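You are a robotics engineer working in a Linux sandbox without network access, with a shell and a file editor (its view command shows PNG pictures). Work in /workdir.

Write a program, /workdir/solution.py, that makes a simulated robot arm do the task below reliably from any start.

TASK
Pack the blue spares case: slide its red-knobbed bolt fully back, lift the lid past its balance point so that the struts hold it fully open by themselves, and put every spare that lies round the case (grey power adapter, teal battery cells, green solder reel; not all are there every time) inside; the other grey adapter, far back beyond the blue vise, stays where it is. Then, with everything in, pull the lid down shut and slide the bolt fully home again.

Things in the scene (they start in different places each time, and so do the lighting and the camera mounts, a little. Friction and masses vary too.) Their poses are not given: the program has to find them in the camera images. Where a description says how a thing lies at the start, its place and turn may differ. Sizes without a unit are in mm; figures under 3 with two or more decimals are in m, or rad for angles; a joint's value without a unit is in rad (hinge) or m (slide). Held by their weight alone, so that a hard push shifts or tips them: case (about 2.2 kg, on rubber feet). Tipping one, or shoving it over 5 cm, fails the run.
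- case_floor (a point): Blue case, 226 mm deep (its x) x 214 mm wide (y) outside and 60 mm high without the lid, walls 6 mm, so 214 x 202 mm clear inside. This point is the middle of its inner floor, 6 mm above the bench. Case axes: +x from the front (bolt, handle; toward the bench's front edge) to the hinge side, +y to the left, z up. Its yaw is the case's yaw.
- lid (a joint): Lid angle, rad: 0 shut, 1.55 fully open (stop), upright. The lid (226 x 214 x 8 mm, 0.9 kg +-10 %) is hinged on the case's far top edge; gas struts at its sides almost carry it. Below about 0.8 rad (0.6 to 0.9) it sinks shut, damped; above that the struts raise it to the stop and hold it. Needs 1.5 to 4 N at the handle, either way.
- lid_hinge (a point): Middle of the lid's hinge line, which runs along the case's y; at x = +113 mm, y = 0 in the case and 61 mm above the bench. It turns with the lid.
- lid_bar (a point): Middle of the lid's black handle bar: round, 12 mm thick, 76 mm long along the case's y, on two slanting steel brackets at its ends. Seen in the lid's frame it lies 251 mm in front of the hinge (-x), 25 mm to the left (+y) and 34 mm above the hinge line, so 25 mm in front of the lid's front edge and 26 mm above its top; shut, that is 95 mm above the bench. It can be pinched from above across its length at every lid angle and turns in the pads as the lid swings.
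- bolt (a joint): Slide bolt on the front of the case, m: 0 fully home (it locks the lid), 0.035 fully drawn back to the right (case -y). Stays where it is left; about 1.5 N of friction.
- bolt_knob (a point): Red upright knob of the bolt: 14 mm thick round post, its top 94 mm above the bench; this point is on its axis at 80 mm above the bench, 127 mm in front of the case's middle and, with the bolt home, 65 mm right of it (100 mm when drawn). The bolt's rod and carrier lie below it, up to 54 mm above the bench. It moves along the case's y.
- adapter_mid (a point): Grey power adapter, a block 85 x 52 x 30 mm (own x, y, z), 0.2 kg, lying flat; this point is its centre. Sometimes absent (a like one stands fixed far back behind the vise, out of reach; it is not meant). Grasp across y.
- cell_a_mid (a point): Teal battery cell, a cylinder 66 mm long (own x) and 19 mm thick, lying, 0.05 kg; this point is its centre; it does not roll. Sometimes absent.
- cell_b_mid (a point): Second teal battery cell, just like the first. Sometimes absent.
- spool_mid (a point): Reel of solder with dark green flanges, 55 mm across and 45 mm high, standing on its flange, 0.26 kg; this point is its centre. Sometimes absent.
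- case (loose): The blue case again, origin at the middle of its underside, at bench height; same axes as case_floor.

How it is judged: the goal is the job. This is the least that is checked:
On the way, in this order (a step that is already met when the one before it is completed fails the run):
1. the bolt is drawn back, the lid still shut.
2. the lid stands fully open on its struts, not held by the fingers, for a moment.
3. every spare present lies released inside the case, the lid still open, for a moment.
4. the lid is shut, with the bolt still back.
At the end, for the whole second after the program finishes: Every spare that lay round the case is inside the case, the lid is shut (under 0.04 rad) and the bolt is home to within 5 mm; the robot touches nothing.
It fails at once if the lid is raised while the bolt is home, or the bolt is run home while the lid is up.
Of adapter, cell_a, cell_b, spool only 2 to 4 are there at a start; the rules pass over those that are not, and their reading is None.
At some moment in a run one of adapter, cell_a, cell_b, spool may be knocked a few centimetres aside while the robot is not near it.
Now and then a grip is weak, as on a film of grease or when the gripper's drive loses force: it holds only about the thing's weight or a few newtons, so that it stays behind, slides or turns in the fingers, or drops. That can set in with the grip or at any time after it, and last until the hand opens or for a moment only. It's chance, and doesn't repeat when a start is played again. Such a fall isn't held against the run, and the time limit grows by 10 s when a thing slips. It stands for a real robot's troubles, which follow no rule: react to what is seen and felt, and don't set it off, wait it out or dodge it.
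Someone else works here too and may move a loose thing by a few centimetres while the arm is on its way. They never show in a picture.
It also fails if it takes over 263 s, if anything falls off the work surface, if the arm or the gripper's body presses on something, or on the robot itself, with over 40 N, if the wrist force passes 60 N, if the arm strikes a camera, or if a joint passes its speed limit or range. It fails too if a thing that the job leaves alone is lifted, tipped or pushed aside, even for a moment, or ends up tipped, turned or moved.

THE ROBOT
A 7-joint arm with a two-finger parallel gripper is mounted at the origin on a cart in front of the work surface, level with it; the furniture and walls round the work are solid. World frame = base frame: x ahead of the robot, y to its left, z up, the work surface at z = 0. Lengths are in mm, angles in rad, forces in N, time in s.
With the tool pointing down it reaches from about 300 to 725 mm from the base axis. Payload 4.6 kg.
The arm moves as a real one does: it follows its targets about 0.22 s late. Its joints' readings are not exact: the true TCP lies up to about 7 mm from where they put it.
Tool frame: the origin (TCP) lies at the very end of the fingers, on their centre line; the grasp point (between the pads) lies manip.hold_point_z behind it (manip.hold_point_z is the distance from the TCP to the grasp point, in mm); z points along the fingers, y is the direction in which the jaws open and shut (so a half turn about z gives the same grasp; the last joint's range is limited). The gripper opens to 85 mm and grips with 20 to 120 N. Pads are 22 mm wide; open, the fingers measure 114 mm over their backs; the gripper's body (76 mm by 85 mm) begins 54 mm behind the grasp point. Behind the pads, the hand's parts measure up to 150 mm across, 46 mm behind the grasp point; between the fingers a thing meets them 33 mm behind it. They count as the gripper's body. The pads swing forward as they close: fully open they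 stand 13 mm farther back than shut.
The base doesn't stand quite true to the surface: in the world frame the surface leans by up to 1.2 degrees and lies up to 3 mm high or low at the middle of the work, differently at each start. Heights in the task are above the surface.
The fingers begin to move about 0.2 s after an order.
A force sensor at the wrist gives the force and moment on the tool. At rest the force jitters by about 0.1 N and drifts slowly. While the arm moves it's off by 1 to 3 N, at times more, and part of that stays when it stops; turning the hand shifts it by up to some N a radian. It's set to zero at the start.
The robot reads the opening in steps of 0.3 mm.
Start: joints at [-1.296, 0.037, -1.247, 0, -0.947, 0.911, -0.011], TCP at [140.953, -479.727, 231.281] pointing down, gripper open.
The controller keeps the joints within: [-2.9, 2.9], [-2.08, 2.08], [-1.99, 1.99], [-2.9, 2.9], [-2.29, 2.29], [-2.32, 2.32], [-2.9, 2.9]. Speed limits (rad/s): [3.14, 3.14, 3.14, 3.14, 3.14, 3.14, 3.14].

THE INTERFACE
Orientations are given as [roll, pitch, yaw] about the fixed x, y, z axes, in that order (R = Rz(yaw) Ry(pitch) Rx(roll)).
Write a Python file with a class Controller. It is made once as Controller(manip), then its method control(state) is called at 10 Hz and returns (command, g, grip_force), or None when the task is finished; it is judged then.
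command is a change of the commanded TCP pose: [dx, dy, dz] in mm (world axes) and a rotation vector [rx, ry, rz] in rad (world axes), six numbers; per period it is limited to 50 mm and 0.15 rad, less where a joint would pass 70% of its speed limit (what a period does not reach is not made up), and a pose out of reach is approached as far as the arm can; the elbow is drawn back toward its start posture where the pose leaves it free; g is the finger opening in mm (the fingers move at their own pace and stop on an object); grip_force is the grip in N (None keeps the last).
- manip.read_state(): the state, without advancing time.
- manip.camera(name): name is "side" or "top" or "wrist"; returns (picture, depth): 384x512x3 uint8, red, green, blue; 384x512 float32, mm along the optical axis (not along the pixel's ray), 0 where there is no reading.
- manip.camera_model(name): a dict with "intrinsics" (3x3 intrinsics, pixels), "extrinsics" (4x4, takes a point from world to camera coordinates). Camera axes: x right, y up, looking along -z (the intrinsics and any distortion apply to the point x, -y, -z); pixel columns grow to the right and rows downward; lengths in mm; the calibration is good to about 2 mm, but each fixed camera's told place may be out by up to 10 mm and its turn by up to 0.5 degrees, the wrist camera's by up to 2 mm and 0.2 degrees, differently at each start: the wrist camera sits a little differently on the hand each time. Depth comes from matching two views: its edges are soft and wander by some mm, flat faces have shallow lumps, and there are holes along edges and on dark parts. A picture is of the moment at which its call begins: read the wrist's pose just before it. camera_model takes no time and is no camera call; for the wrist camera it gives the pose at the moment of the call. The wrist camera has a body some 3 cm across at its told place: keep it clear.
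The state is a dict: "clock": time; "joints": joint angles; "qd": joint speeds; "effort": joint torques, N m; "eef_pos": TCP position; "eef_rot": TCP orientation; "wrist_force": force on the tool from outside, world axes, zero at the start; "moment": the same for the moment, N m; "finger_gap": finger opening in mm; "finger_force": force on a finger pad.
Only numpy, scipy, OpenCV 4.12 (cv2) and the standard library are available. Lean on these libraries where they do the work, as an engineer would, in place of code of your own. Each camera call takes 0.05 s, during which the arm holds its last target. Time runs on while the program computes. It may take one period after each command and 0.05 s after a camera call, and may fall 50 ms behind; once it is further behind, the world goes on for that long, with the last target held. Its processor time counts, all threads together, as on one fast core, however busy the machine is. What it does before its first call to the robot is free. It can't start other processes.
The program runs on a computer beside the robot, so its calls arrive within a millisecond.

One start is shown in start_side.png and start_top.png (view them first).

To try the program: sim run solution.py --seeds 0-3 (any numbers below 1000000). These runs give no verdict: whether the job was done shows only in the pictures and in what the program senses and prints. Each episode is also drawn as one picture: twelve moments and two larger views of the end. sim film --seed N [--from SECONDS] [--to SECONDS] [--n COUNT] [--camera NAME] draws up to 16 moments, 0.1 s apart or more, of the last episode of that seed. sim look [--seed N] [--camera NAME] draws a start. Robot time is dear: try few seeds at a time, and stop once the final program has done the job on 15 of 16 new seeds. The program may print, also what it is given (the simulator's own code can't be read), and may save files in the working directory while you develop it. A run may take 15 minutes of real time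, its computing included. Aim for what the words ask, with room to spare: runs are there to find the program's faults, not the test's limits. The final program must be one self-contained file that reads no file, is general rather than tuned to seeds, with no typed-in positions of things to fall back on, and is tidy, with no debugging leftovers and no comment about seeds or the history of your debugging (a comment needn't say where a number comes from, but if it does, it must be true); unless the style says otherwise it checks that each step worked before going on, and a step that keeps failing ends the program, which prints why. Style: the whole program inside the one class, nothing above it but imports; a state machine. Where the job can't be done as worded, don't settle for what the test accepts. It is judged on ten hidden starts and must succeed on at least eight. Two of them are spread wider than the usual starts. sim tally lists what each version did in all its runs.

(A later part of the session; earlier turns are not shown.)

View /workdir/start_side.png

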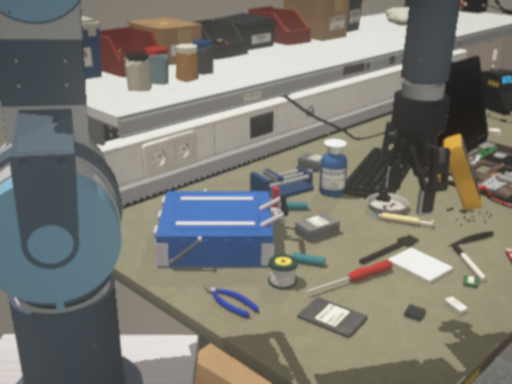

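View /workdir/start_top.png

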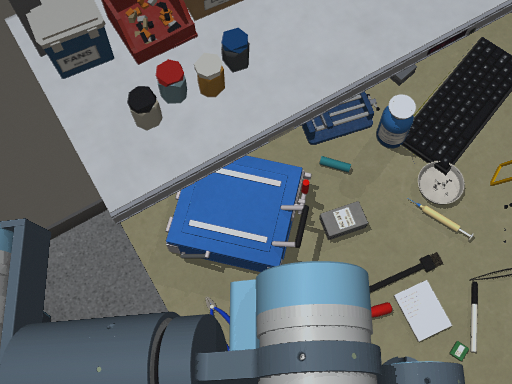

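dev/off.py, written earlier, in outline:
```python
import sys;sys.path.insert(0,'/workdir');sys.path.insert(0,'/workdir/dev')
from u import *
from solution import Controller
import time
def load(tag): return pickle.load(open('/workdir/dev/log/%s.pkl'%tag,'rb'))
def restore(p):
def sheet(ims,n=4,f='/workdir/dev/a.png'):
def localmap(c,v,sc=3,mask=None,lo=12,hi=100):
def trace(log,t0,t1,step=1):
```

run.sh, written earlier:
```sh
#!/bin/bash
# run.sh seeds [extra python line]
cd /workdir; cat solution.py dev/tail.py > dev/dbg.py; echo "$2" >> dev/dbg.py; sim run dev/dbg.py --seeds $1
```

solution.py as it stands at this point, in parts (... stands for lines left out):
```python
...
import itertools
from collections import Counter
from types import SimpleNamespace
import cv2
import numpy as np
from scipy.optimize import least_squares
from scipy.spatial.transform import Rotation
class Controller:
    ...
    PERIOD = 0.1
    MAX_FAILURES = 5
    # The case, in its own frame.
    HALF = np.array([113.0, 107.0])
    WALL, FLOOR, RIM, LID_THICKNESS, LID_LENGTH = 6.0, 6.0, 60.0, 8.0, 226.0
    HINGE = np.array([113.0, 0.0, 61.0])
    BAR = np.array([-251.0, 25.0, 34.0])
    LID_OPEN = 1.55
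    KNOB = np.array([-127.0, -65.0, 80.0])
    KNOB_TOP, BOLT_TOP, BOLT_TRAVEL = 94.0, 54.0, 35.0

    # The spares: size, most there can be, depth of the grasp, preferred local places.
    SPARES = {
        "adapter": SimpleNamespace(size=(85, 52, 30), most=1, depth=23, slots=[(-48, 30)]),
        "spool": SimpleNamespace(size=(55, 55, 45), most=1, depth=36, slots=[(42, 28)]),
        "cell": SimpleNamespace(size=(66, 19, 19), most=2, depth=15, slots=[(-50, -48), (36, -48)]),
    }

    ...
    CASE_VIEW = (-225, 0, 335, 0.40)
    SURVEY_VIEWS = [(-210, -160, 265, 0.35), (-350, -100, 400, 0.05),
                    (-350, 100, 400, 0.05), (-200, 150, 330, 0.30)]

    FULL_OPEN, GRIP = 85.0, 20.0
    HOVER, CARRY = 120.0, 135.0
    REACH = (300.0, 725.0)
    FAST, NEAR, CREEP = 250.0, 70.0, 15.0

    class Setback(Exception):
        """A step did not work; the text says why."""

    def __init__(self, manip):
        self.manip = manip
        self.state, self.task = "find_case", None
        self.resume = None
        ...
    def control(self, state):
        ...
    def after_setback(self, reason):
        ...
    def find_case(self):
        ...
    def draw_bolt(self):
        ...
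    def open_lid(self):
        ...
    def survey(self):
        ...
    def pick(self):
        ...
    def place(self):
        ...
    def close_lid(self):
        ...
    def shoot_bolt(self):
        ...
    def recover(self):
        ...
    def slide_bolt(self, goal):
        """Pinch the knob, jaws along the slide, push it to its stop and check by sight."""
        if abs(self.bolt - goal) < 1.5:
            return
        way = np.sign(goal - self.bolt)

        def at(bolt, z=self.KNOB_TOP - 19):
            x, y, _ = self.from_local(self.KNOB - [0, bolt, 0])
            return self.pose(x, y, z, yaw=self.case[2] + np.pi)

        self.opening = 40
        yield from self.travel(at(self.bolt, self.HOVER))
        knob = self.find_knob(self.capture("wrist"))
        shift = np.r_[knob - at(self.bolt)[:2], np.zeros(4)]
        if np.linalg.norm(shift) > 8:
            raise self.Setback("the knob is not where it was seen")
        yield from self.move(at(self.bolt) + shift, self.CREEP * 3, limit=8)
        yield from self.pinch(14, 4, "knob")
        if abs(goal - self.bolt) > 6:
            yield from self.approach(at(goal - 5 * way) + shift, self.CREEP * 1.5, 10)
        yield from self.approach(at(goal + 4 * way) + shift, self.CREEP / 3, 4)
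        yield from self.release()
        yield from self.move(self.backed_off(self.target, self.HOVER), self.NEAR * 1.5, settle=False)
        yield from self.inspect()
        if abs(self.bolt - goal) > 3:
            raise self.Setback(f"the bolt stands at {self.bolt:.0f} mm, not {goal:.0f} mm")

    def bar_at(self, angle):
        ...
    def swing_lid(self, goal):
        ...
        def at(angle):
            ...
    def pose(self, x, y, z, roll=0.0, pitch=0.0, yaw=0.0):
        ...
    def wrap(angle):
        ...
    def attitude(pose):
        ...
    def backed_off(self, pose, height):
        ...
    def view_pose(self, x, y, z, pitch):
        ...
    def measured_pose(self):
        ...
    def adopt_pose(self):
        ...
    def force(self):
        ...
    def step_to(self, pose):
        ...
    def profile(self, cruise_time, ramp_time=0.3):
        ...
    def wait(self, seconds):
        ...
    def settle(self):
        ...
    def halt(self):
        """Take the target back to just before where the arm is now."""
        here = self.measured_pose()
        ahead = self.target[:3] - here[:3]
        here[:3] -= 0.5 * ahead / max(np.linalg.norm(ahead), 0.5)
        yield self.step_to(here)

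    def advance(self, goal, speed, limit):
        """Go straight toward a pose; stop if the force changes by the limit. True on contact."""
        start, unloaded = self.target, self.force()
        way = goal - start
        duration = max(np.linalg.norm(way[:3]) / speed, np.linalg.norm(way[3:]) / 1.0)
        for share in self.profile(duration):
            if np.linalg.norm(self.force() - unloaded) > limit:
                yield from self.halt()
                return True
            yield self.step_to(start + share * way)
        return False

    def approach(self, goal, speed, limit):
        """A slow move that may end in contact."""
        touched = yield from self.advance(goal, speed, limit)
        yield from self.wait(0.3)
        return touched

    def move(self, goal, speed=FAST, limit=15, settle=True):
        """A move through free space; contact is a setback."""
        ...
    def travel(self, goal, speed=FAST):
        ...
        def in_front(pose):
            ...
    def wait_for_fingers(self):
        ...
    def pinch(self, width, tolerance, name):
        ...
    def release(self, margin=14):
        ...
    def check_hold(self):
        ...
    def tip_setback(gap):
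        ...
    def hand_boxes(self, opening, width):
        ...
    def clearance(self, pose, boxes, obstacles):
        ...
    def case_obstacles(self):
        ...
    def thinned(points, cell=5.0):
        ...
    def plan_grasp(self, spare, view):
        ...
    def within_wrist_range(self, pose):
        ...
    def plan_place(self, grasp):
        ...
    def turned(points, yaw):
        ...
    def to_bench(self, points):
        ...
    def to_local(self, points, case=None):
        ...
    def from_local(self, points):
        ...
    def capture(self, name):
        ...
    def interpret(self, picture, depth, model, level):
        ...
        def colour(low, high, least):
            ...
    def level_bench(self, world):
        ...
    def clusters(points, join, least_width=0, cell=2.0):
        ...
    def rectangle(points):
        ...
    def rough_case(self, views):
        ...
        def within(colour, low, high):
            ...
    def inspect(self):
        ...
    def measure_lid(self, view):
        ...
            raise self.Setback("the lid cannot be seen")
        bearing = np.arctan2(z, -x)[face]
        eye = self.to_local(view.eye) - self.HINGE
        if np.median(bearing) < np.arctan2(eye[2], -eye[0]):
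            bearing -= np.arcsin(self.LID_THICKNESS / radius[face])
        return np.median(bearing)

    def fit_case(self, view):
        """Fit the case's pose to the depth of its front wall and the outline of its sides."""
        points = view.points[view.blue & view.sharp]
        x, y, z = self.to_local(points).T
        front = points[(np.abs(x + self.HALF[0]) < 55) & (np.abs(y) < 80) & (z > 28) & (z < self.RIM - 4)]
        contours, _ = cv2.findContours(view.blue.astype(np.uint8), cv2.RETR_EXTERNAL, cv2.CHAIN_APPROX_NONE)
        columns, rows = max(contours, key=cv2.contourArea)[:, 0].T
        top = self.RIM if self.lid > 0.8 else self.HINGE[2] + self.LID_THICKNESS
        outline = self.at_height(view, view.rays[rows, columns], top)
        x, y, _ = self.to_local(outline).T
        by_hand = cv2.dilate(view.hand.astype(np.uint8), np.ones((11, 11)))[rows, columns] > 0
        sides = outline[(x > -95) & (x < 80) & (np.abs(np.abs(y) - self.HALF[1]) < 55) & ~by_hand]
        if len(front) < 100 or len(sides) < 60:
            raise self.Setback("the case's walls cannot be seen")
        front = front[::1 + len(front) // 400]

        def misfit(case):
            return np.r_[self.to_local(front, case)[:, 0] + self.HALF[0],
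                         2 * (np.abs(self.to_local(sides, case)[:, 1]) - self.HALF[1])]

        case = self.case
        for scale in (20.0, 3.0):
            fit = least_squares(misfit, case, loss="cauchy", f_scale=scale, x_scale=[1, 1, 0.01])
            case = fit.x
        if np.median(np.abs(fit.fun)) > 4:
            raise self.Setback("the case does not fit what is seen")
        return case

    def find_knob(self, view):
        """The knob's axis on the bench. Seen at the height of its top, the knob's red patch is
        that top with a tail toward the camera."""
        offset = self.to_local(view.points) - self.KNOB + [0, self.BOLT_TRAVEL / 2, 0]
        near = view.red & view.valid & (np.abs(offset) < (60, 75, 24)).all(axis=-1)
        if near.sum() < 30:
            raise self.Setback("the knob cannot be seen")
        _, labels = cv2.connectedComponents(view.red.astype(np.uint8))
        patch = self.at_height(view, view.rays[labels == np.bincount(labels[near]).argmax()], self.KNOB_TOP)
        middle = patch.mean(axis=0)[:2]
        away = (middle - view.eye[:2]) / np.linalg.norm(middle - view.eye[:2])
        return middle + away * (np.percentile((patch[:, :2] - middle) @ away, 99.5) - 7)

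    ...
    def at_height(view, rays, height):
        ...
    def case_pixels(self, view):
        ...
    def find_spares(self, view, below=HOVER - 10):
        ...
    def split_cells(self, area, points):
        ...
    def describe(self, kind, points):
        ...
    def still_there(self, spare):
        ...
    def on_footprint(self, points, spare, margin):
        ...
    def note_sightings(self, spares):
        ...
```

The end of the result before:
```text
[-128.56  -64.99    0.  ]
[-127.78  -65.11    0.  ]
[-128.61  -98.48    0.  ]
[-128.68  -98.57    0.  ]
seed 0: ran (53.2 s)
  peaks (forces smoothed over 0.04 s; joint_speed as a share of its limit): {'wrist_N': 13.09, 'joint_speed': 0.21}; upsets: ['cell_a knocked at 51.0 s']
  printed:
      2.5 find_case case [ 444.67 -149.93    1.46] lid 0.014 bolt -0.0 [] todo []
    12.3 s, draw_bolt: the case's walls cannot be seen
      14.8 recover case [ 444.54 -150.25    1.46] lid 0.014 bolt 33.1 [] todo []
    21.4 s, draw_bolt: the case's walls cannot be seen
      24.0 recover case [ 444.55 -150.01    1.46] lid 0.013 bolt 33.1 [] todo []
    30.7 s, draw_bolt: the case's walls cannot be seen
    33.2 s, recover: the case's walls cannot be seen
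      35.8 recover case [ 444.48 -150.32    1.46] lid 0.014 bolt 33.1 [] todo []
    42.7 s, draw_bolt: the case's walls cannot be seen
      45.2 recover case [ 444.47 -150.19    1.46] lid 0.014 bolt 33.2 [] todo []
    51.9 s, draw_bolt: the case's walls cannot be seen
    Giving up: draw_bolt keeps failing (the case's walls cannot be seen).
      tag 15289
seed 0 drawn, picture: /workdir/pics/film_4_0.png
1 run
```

```bash
cd /workdir; python3 - <<'E'
import sys;sys.path.insert(0,'dev')
from off import *
log,pics=load(15289)
o=[]
for p in pics[4:6]:
    c,v=restore(p);x,y,z=c.to_local(v.points[v.blue&v.sharp]).T
    print(((abs(x+113)<55)&(abs(y)<80)&(z>28)&(z<56)).sum())
    im=p[0][...,::-1].copy();im[v.blue&~v.sharp]=(0,0,255);o+=[cv2.resize(p[0][20:150,100:420,::-1],None,fx=3,fy=3),cv2.resize(im[20:150,100:420],None,fx=3,fy=3,interpolation=0)]
sheet(o,2)
E
```

View /workdir/dev/a.png

```text
73
111
```

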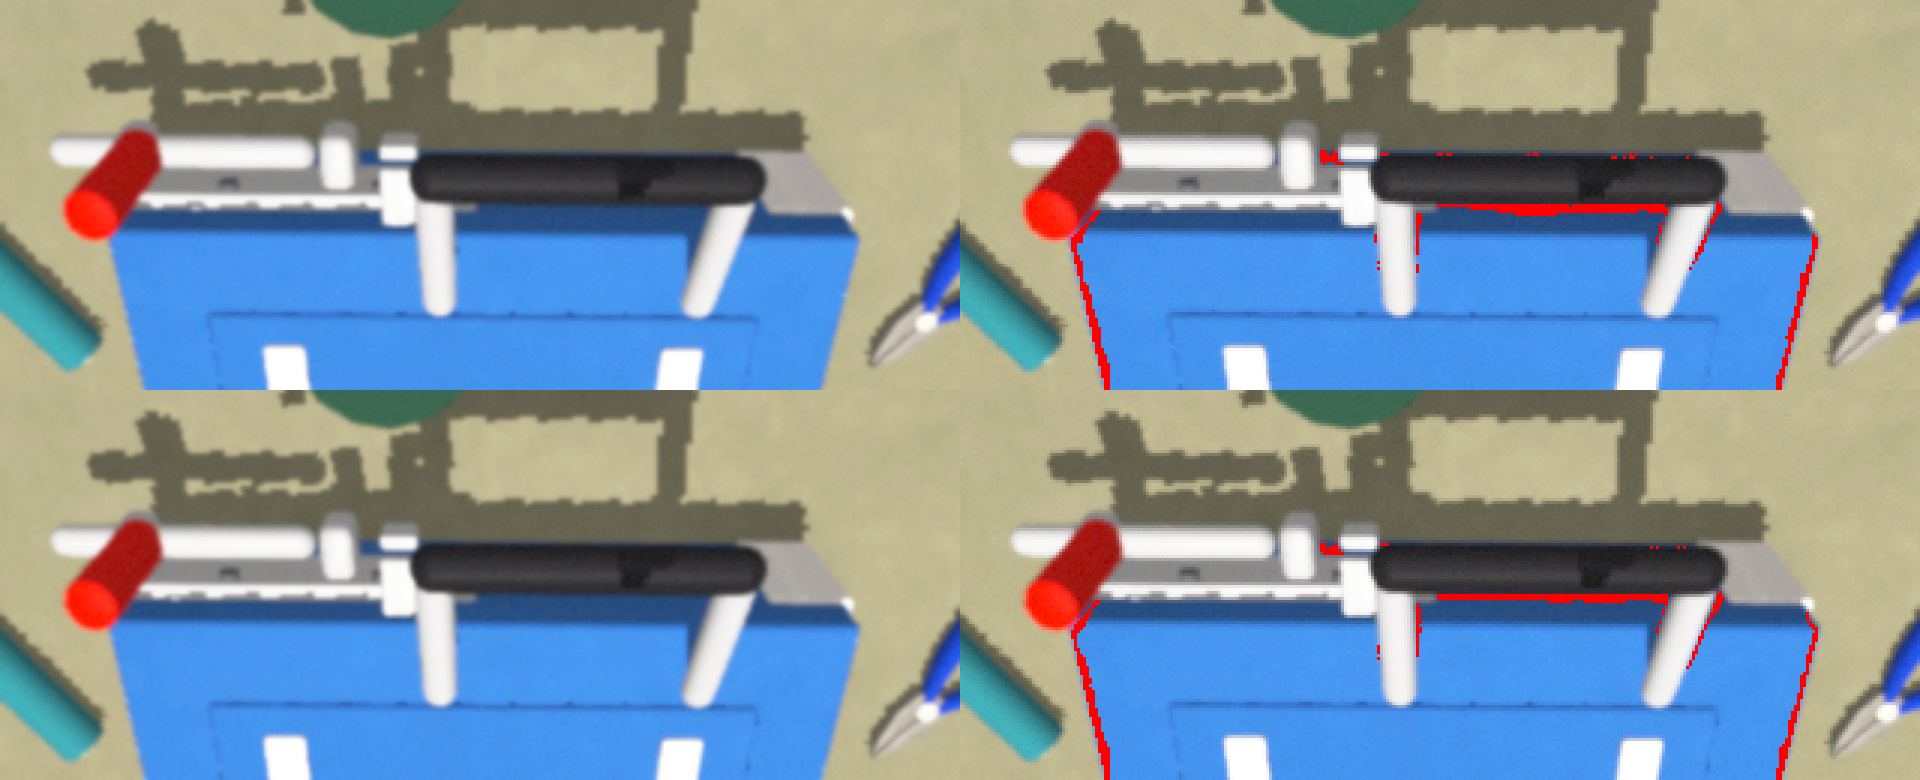

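```bash
cd /workdir; cat > dev/ed.py <<'E'
s=open('/workdir/solution.py').read()
def rep(a,b):
    global s
    assert s.count(a)==1,(s.count(a),a)
    s=s.replace(a,b);open('/workdir/solution.py','w').write(s)
def between(a,b,new):
    global s
    i=s.index(a);j=s.index(b,i);s=s[:i]+new+s[j:];open('/workdir/solution.py','w').write(s)
E
python3 - <<'E'
import sys;sys.path.insert(0,'dev')
from ed import *
between('    def fit_case(self','    def find_knob(self','''    def fit_case(self, view):
        """Fit the case's pose to the depth of its front and the outline of its top: that of the
        lid when it is shut, else that of the side walls."""
        shut = self.lid < 0.05
        top = self.HINGE[2] + self.LID_THICKNESS if shut else self.RIM
        points = view.points[view.blue & view.sharp]
        x, y, z = self.to_local(points).T
        front = points[(np.abs(x + self.HALF[0]) < 55) & (np.abs(y) < 80) & (z > 28) & (z < top - 4)]
        contours, _ = cv2.findContours(view.blue.astype(np.uint8), cv2.RETR_EXTERNAL, cv2.CHAIN_APPROX_NONE)
        outline = np.zeros(view.blue.shape, np.uint8)
        cv2.drawContours(outline, [c for c in contours if len(c) > 400], -1, 1)
        outline[cv2.dilate(view.hand.astype(np.uint8), np.ones((11, 11))) > 0] = 0
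        outline = self.at_height(view, view.rays[outline > 0], top)
        x, y, _ = self.to_local(outline).T
        sides = outline[(x > -95) & (x < 80) & (np.abs(np.abs(y) - self.HALF[1]) < 55)]
        back = outline[shut & (np.abs(x - self.HALF[0]) < 55) & (np.abs(y) < 70)]
        if len(front) + len(back) < 60 or len(sides) < 60:
            raise self.Setback("the case's walls cannot be seen")
        front = front[::1 + len(front) // 300]

        def misfit(case):
            return np.r_[self.to_local(front, case)[:, 0] + self.HALF[0],
                         self.to_local(back, case)[:, 0] - self.HALF[0],
                         2 * (np.abs(self.to_local(sides, case)[:, 1]) - self.HALF[1])]

        case = self.case
        for scale in (20.0, 3.0):
            fit = least_squares(misfit, case, loss="cauchy", f_scale=scale, x_scale=[1, 1, 0.01])
            case = fit.x
        if np.median(np.abs(fit.fun)) > 5:
            raise self.Setback("the case does not fit what is seen")
        return case

''')
E
python3 - <<'E'
import sys;sys.path.insert(0,'dev')
from off import *
log,pics=load(15289)
for p in pics[2:9]:
    c,v=restore(p)
    if v.eye[2]>300: c.lid=c.measure_lid(v);c.case=c.fit_case(v)
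    print(v.eye,c.case,c.to_local(np.r_[c.find_knob(v),0]), np.median(v.points[v.blue&v.sharp][:,2]))
trace(log,16,20,2)
E
```

```text
[ 417.83 -367.89  330.03] [ 444.47 -150.48    1.45] [-127.69  -65.71    0.  ] 70.40951788597314
[ 481.69 -349.55  263.  ] [ 444.67 -149.93    1.46] [-127.74  -65.09    0.  ] 69.28143363310862
[ 418.92 -374.21  335.44] [ 444.44 -150.65    1.46] [-128.13  -98.61    0.  ] 70.2457520118237
[ 418.89 -373.72  335.76] [ 444.33 -150.67    1.45] [-127.74  -99.05    0.  ] 70.28115827462703
[ 515.17 -353.42  263.45] [ 444.54 -150.25    1.46] [-128.03  -98.52    0.  ] 69.12718424434945
[ 419.82 -374.71  335.19] [ 444.38 -150.65    1.46] [-127.97  -98.65    0.  ] 70.35788596878538
[ 419.68 -374.07  335.76] [ 444.37 -150.54    1.46] [-128.07  -98.65    0.  ] 70.27043510021008
16.10 draw_bolt [-126.88  -97.49  121.32] lag [-0.12 -0.65 -1.32] F [-0.26 -2.1   0.26] gap 40.0/40 ff 0.0
16.35 draw_bolt [-127.    -98.14  120.27] lag [-0.1  -0.04 -4.36] F [-0.33 -1.68  0.17] gap 40.0/40 ff 0.0
16.55 draw_bolt [-127.15  -98.26  118.28] lag [ -0.13   0.02 -10.55] F [-0.17 -1.47  0.25] gap 40.0/40 ff 0.0
16.75 draw_bolt [-127.27  -98.29  112.09] lag [ -0.2   -0.02 -12.55] F [-0.21 -1.48  0.32] gap 40.0/40 ff 0.0
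16.95 draw_bolt [-127.55  -98.32  104.26] lag [ -0.11  -0.06 -12.9 ] F [-0.76 -1.88  0.08] gap 40.0/40 ff 0.0
17.15 draw_bolt [-127.75  -98.39   96.15] lag [ -0.09  -0.06 -12.97] F [-0.32 -1.41  0.45] gap 40.0/40 ff 0.0
17.35 draw_bolt [-127.94  -98.47   88.  ] lag [ -0.06  -0.03 -11.64] F [-0.52 -1.75 -0.28] gap 40.0/40 ff 0.0
17.55 draw_bolt [-128.1   -98.51   80.34] lag [ 0.07 -0.01 -5.34] F [-0.06 -1.8  -0.53] gap 40.0/40 ff 0.0
17.75 draw_bolt [-128.18  -98.52   76.3 ] lag [ 0.15  0.   -1.3 ] F [-0.35 -1.61 -0.11] gap 40.0/40 ff 0.0
17.95 draw_bolt [-128.24  -98.63   75.5 ] lag [ 0.22  0.11 -0.5 ] F [-0.13 -1.58  0.12] gap 40.0/0 ff 0.0
18.15 draw_bolt [-128.28  -98.74   75.34] lag [ 0.25  0.23 -0.34] F [-0.36 -1.85  0.12] gap 26.7/0 ff 0.0
18.35 draw_bolt [-128.32  -98.83   75.32] lag [ 0.29  0.31 -0.32] F [-0.24 -1.72  3.91] gap 12.8/0 ff 20.6
18.55 draw_bolt [-128.32  -98.81   75.29] lag [ 0.29 -0.19 -0.29] F [-0.43 -2.35  5.79] gap 12.8/0 ff 20.7
18.75 draw_bolt [-128.35  -98.89   75.21] lag [-0.22  0.42  0.15] F [ 0.18 -0.23  9.04] gap 12.8/0 ff 21.0
18.95 draw_bolt [-128.38  -99.09   75.18] lag [-0.19  0.62  0.17] F [ 0.94 -0.92  9.84] gap 12.8/0 ff 21.1
19.15 draw_bolt [-128.41  -99.02   75.31] lag [-0.16  0.55  0.04] F [ 1.64 -2.6   3.86] gap 12.8/27 ff 20.6
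19.35 draw_bolt [-128.4   -98.83   75.36] lag [-0.17  0.36 -0.  ] F [ 1.56 -3.27  1.56] gap 12.8/27 ff 20.4
19.55 draw_bolt [-128.54  -98.4    75.35] lag [-0.02 -0.07  8.94] F [-0.48 -1.74 -0.19] gap 26.7/27 ff 0.0
19.75 draw_bolt [-128.56  -98.11   79.19] lag [ 0.01 -0.34 22.96] F [-0.62 -1.37 -0.32] gap 26.7/27 ff 0.0
19.95 draw_bolt [-128.73  -98.52   93.19] lag [ 0.19  0.07 23.83] F [-1.02 -1.6   0.02] gap 26.7/27 ff 0.0
```

```bash
cd /workdir; python3 - <<'E'
import sys;sys.path.insert(0,'dev')
from ed import *
between('    def advance(self','    def approach(self','''    def advance(self, goal, speed, limit):
        """Go straight toward a pose; stop at the limit of force against the motion, or at a
        larger force from any side. True on contact."""
        start, unloaded = self.target, self.force()
        way = goal - start
        length = np.linalg.norm(way[:3]) + 1e-6
        for share in self.profile(max(length / speed, np.linalg.norm(way[3:]) / self.TURN_RATE)):
            load = self.force() - unloaded
            if -load @ way[:3] / length > limit or np.linalg.norm(load) > max(limit, 15):
                yield from self.halt()
                return True
            yield self.step_to(start + share * way)
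        return False

''')
rep("250.0, 70.0, 15.0\n","250.0, 70.0, 15.0\n    TURN_RATE = 1.0\n")
rep("if abs(self.bolt - goal) < 1.5:","if abs(self.bolt - goal) < self.BOLT_TOLERANCE:")
rep("if abs(self.bolt - goal) > 3:","if abs(self.bolt - goal) >= self.BOLT_TOLERANCE:")
rep("94.0, 54.0, 35.0\n","94.0, 54.0, 35.0\n    BOLT_TOLERANCE = 3.0\n")
rep("self.CREEP / 3, 4)","self.CREEP / 3, 5)")
E
dev/run.sh 0
```

```text
seed 0: ran (130.65 s)
  peaks (forces smoothed over 0.04 s; joint_speed as a share of its limit): {'wrist_N': 18.64, 'joint_speed': 0.36}; upsets: ['cell_a knocked at 56.1 s']
  printed:
      2.5 find_case case [ 444.47 -150.48    1.45] lid 0.014 bolt 0.7 [] todo []
      12.3 draw_bolt case [ 444.33 -150.65    1.46] lid 0.014 bolt 33.7 [] todo []
      28.6 open_lid case [ 444.46 -151.61    1.45] lid 1.547 bolt 33.8 [] todo [('c', -66, -166), ('s', -169, -26)]
      46.1 grasp cell [ -62.59 -167.74    3.82] [ 0.    0.   -1.07] clr 8.5 open 41 w 19 shift 0
      56.8 place case [ 444.23 -151.86    1.45] lid 1.551 bolt 34.0 [('c', -49, 29)] todo [('s', -172, -30), ('c', -263, -90)]
      63.4 grasp spool [-181.88  -25.79    4.37] [ 0.    0.   -1.58] clr 20.7 open 77 w 55 shift 0
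    64.2 s, pick: the hand ran into something
      68.5 recover case [ 444.09 -151.93    1.45] lid 1.550 bolt 34.0 [('c', -49, 28)] todo [('c', -263, -90), ('s', -182, -26)]
      76.2 grasp cell [-261.62  -87.67    3.82] [ 0.    0.   -2.74] clr 19.7 open 41 w 19 shift 0
      87.2 place case [ 444.17 -151.92    1.45] lid 1.551 bolt 34.0 [('c', -51, -41), ('c', -48, 29)] todo [('s', -182, -26)]
      93.8 grasp spool [-182.76  -25.81    4.37] [ 0.    0.   -1.58] clr 21.2 open 77 w 55 shift 0
    94.7 s, pick: the hand ran into something
      98.9 recover case [ 444.16 -151.84    1.45] lid 1.550 bolt 34.1 [('c', -51, -41), ('c', -49, 29)] todo [('s', -183, -26)]
      105.2 grasp spool [-182.54  -26.35    4.37] [ 0.   0.  -1.7] clr 23.9 open 77 w 55 shift 0
    106.0 s, pick: the hand ran into something
      110.3 recover case [ 444.17 -151.84    1.45] lid 1.549 bolt 34.3 [('c', -51, -41), ('c', -47, 28)] todo [('s', -183, -26)]
      116.9 grasp spool [-182.83  -26.66    4.37] [ 0.    0.   -1.79] clr 23.2 open 77 w 55 shift 0
    117.8 s, pick: the hand ran into something
      122.0 recover case [ 444.24 -151.8     1.45] lid 1.549 bolt 34.1 [('c', -51, -41), ('c', -49, 29)] todo [('s', -183, -27)]
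      128.4 grasp spool [-183.32  -26.07    4.37] [ 0.    0.   -1.62] clr 23.3 open 77 w 55 shift 0
    129.3 s, pick: the hand ran into something
    Giving up: pick keeps failing (the hand ran into something).
      tag 15289
seed 0 drawn, picture: /workdir/pics/film_5_0.png
1 run
```

```bash
cd /workdir; python3 - <<'E'
import sys;sys.path.insert(0,'dev')
from off import *
log,pics=load(15289)
trace(log,45.5,48);trace(log,50.5,55,2);trace(log,62.5,65.5)
sheet([marked(p) for p in pics if 30<p[3]['t']<88])
E
```

View /workdir/dev/a.png

```text
45.50 pick [ -62.91 -167.74   12.38] lag [ 0.33  0.   -6.54] F [-0.35  1.13  0.11] gap 41.1/41 ff 0.0
45.60 pick [ -62.84 -167.77   10.37] lag [ 0.26  0.03 -5.88] F [0.26 0.88 0.07] gap 41.1/41 ff 0.0
45.70 pick [ -62.81 -167.78    8.37] lag [ 0.22  0.04 -4.55] F [-0.03  1.21  0.43] gap 41.1/41 ff 0.0
45.80 pick [ -62.79 -167.77    6.59] lag [ 0.2   0.03 -2.76] F [-0.16  1.09  0.45] gap 41.1/41 ff 0.0
45.90 pick [ -62.78 -167.76    5.3 ] lag [ 0.19  0.02 -1.47] F [0.03 0.83 0.03] gap 41.1/41 ff 0.0
46.00 pick [ -62.78 -167.78    4.6 ] lag [ 0.19  0.04 -0.78] F [0.11 0.99 0.08] gap 41.1/41 ff 0.0
46.10 pick [ -62.8  -167.89    4.33] lag [ 0.21  0.15 -0.51] F [0.04 1.3  0.32] gap 41.1/0 ff 0.0
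46.20 pick [ -62.83 -167.98    4.21] lag [ 0.24  0.24 -0.38] F [0.01 0.91 0.15] gap 41.1/0 ff 0.0
46.30 pick [ -62.86 -168.06    4.11] lag [ 0.27  0.32 -0.29] F [0.13 0.96 0.  ] gap 41.1/0 ff 0.0
46.40 pick [ -62.85 -168.05    4.03] lag [ 0.26  0.31 -0.2 ] F [0.33 0.92 0.1 ] gap 27.8/0 ff 0.0
46.50 pick [ -62.8  -167.85    3.98] lag [ 0.21  0.11 -0.16] F [-1.22  1.09  9.92] gap 16.6/0 ff 21.9
46.60 pick [ -62.81 -167.85    3.98] lag [ 0.22  0.11 -0.16] F [-0.59  1.62  8.48] gap 16.6/0 ff 21.6
46.70 pick [ -62.79 -167.86    3.99] lag [0.21 0.12 3.19] F [-0.36  1.21  7.44] gap 16.6/0 ff 21.5
46.80 pick [ -62.8  -167.84    3.99] lag [0.21 0.1  9.92] F [-0.79  0.22  3.37] gap 16.6/0 ff 21.0
46.90 pick [ -62.7  -167.51    4.3 ] lag [ 0.11 -0.23 19.71] F [ 0.13  0.82 -0.74] gap 16.6/0 ff 20.6
47.00 pick [ -62.58 -167.28    7.81] lag [-0.01 -0.46 26.29] F [ 0.41  1.22 -1.01] gap 16.6/0 ff 20.6
47.10 pick [ -62.59 -167.6    14.85] lag [ 0.   -0.14 29.33] F [ 0.32  1.18 -0.04] gap 16.6/0 ff 20.6
47.20 pick [ -62.56 -167.88   23.83] lag [-0.03  0.14 30.44] F [-0.05  0.77 -1.12] gap 16.6/0 ff 20.6
47.30 pick [ -62.49 -168.05   33.52] lag [-0.1   0.31 30.84] F [ 0.23  0.68 -0.37] gap 16.6/0 ff 20.6
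47.40 pick [ -62.39 -168.11   43.44] lag [-0.2   0.37 31.02] F [ 0.57  0.66 -0.35] gap 16.6/0 ff 20.6
47.50 pick [ -62.38 -168.11   53.44] lag [-0.2   0.37 31.1 ] F [ 0.01  1.06 -0.81] gap 16.6/0 ff 20.6
47.60 pick [ -62.51 -168.06   63.48] lag [-0.08  0.32 31.16] F [-0.17  0.88 -0.56] gap 16.6/0 ff 20.6
47.70 pick [ -62.62 -168.02   73.55] lag [ 0.03  0.28 31.18] F [ 0.12  1.17 -0.61] gap 16.6/0 ff 20.6
47.80 pick [ -62.7  -167.98   83.62] lag [ 0.11  0.24 31.2 ] F [ 0.15  0.82 -0.6 ] gap 16.6/0 ff 20.6
47.90 pick [ -62.75 -167.96   93.71] lag [ 0.16  0.22 31.2 ] F [ 0.66  0.24 -0.92] gap 16.6/0 ff 20.6
48.00 pick [ -62.78 -167.95  103.78] lag [ 0.19  0.21 27.85] F [ 0.42  1.15 -0.22] gap 16.6/0 ff 20.6
50.50 place [-48.08 -39.7  132.29] lag [  0.08  -0.3  -17.02] F [-0.55 -1.57  0.07] gap 16.6/0 ff 20.6
50.70 place [-48.28 -39.97 122.37] lag [  0.28  -0.03 -20.26] F [-0.01 -1.78  0.1 ] gap 16.6/0 ff 20.5
50.90 place [-48.42 -39.96 109.61] lag [  0.42  -0.04 -20.66] F [-0.45 -0.99 -0.42] gap 16.6/0 ff 20.5
51.10 place [-48.47 -39.99  96.53] lag [  0.47  -0.01 -20.73] F [-0.37 -1.46 -0.78] gap 16.6/0 ff 20.5
51.30 place [-48.3  -40.08  83.4 ] lag [  0.3    0.08 -20.76] F [-0.43 -2.09  0.69] gap 16.6/0 ff 20.5
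51.50 place [-48.22 -40.12  70.24] lag [  0.22   0.12 -20.76] F [-0.14 -1.76 -0.51] gap 16.6/0 ff 20.5
51.70 place [-48.19 -40.12  57.08] lag [  0.19   0.12 -18.57] F [-0.75 -1.49  0.17] gap 16.6/0 ff 20.5
51.90 place [-48.19 -40.06  44.77] lag [ 0.19  0.06 -8.94] F [-0.33 -1.41 -0.62] gap 16.6/0 ff 20.5
52.10 place [-48.18 -40.03  38.1 ] lag [ 0.18  0.03 -4.72] F [-0.15 -1.98 -0.5 ] gap 16.6/0 ff 20.5
52.30 place [-48.22 -40.12  35.27] lag [ 0.22  0.12 -4.83] F [-0.72 -1.8  -0.21] gap 16.6/0 ff 20.5
52.50 place [-48.21 -40.08  32.36] lag [ 0.21  0.08 -4.86] F [-0.58 -1.87 -0.4 ] gap 16.6/0 ff 20.5
52.70 place [-48.2  -40.05  29.41] lag [ 0.2   0.05 -4.85] F [-0.31 -1.73 -0.42] gap 16.6/0 ff 20.5
52.90 place [-48.2  -40.05  26.46] lag [ 0.2   0.05 -4.85] F [-0.65 -1.84 -0.21] gap 16.6/0 ff 20.5
53.10 place [-48.21 -40.05  23.52] lag [ 0.21  0.05 -4.85] F [-0.18 -1.47  0.02] gap 16.6/0 ff 20.5
53.30 place [-48.22 -40.04  20.57] lag [ 0.22  0.04 -4.84] F [-0.47 -1.78 -0.3 ] gap 16.6/0 ff 20.5
53.50 place [-48.18 -40.05  17.63] lag [ 0.18  0.05 -4.84] F [-0.48 -1.32 -0.42] gap 16.6/0 ff 20.5
53.70 place [-48.17 -40.05  14.7 ] lag [ 0.17  0.05 -3.38] F [-0.1  -1.81 -0.3 ] gap 16.6/0 ff 20.5
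53.90 place [-48.17 -40.04  12.47] lag [ 0.17  0.04 -1.15] F [-0.52 -1.73 -0.11] gap 16.6/0 ff 20.5
54.10 place [-48.17 -40.05  11.74] lag [ 0.17  0.05 -0.42] F [-0.2  -1.83 -0.31] gap 16.6/31 ff 20.5
54.30 place [-48.18 -40.08  11.62] lag [ 0.18  0.08 -0.3 ] F [-0.34 -1.92 -0.24] gap 16.6/31 ff 20.5
54.50 place [-48.2  -40.15  11.6 ] lag [ 0.2   0.15 13.31] F [-0.11 -1.94  0.1 ] gap 30.4/31 ff 0.0
54.70 place [-48.03 -39.83  17.28] lag [ 0.03 -0.17 34.79] F [-0.27 -1.53 -0.12] gap 30.4/31 ff 0.0
54.90 place [-47.91 -40.34  38.37] lag [-0.09  0.34 40.88] F [-0.88 -1.98 -0.28] gap 30.4/31 ff 0.0
62.55 pick [-182.09  -25.84   17.98] lag [ 0.21  0.05 -7.06] F [-0.   -1.48  0.17] gap 76.9/77 ff 0.0
62.65 pick [-182.09  -25.83   15.8 ] lag [ 0.21  0.04 -7.06] F [-0.13 -1.44  0.4 ] gap 76.9/77 ff 0.0
62.75 pick [-182.09  -25.84   13.61] lag [ 0.21  0.05 -7.06] F [-0.41 -1.35  0.25] gap 76.9/77 ff 0.0
62.85 pick [-182.09  -25.83   11.42] lag [ 0.21  0.04 -6.32] F [-0.36 -1.45  0.1 ] gap 76.9/77 ff 0.0
62.95 pick [-182.1   -25.83    9.27] lag [ 0.21  0.05 -4.9 ] F [ 0.17 -1.62  0.15] gap 76.9/77 ff 0.0
63.05 pick [-182.08  -25.81    7.34] lag [ 0.2   0.02 -2.97] F [ 0.07 -0.9   0.73] gap 76.9/77 ff 0.0
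63.15 pick [-182.09  -25.8     5.95] lag [ 0.21  0.01 -1.58] F [ 0.01 -1.29  0.44] gap 76.9/77 ff 0.0
63.25 pick [-182.09  -25.8     5.19] lag [ 0.2   0.01 -0.82] F [-0.04 -1.41  0.02] gap 76.9/77 ff 0.0
63.35 pick [-182.11  -25.83    4.88] lag [ 0.22  0.04 -0.51] F [-0.07 -1.59  0.21] gap 76.9/0 ff 0.0
63.45 pick [-182.11  -25.83    4.75] lag [ 0.22  0.04 -0.38] F [ 0.05 -1.27  0.52] gap 76.9/0 ff 0.0
63.55 pick [-182.11  -25.84    4.69] lag [ 0.22  0.05 -0.32] F [-0.21 -1.39 -0.08] gap 76.9/0 ff 0.0
63.65 pick [-182.11  -25.83    4.66] lag [ 0.23  0.05 -0.29] F [-0.16 -1.51  0.19] gap 64.3/0 ff 0.0
63.75 pick [-182.13  -25.91    4.76] lag [ 0.25  0.12 -0.39] F [ 1.47  1.27 17.37] gap 53.7/0 ff 18.5
63.85 pick [-182.13  -25.91    4.76] lag [ 0.25  0.12 -0.39] F [ 1.76  1.46 16.9 ] gap 53.7/0 ff 18.4
63.95 pick [-182.13  -25.91    4.76] lag [0.25 0.12 2.96] F [ 1.53  1.34 16.74] gap 53.7/0 ff 18.4
64.05 pick [-182.13  -25.92    4.77] lag [0.25 0.13 9.65] F [ 1.4   1.17 16.92] gap 53.7/0 ff 18.4
64.15 pick [-182.16  -25.95    5.05] lag [-0.01 -0.01 -0.5 ] F [-0.02 -1.37 -3.2 ] gap 53.4/0 ff 21.7
64.25 recover [-181.84  -25.47    7.67] lag [-0.33 -0.49 -3.12] F [ 0.1  -0.75 -2.63] gap 53.4/0 ff 21.7
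64.35 recover [-181.91  -25.61    8.49] lag [-0.26 -0.35 -3.95] F [ 0.09 -0.81 -2.73] gap 53.4/0 ff 21.7
64.45 recover [-182.12  -26.      7.27] lag [-0.05  0.05 -2.72] F [-0.31 -1.33 -3.22] gap 53.4/0 ff 21.7
64.55 recover [-182.17  -26.14    6.02] lag [ 0.    0.18 -1.47] F [-0.02 -1.28 -2.73] gap 53.4/67 ff 21.7
64.65 recover [-182.23  -26.06    5.38] lag [ 0.06  0.1  -0.83] F [ 0.04 -1.24 -2.95] gap 53.4/67 ff 21.7
64.75 recover [-182.3   -26.04    5.1 ] lag [ 0.13  0.09 -0.56] F [ 0.06 -1.29 -3.03] gap 53.4/67 ff 21.7
64.85 recover [-182.42  -26.17    5.09] lag [0.25 0.21 1.71] F [-0.04 -1.48  0.43] gap 66.2/67 ff 0.0
64.95 recover [-182.45  -26.2     5.1 ] lag [0.28 0.24 6.24] F [-0.14 -1.22  0.43] gap 67.3/67 ff 0.0
65.05 recover [-182.47  -26.22    5.17] lag [ 0.31  0.27 12.96] F [ 0.05 -1.1  -0.06] gap 67.3/67 ff 0.0
65.15 recover [-182.31  -25.99    7.15] lag [ 0.16  0.05 17.77] F [-0.43 -1.22 -0.07] gap 67.3/67 ff 0.0
65.25 recover [-182.22  -25.92   11.86] lag [ 0.07 -0.02 19.86] F [-0.51 -1.19 -0.05] gap 67.3/67 ff 0.0
65.35 recover [-182.27  -26.11   17.97] lag [ 0.13  0.17 20.53] F [-0.25 -1.42  0.46] gap 67.3/67 ff 0.0
65.45 recover [-182.3   -26.18   24.54] lag [ 0.17  0.24 20.75] F [-0.04 -1.61 -0.27] gap 67.3/67 ff 0.0
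```

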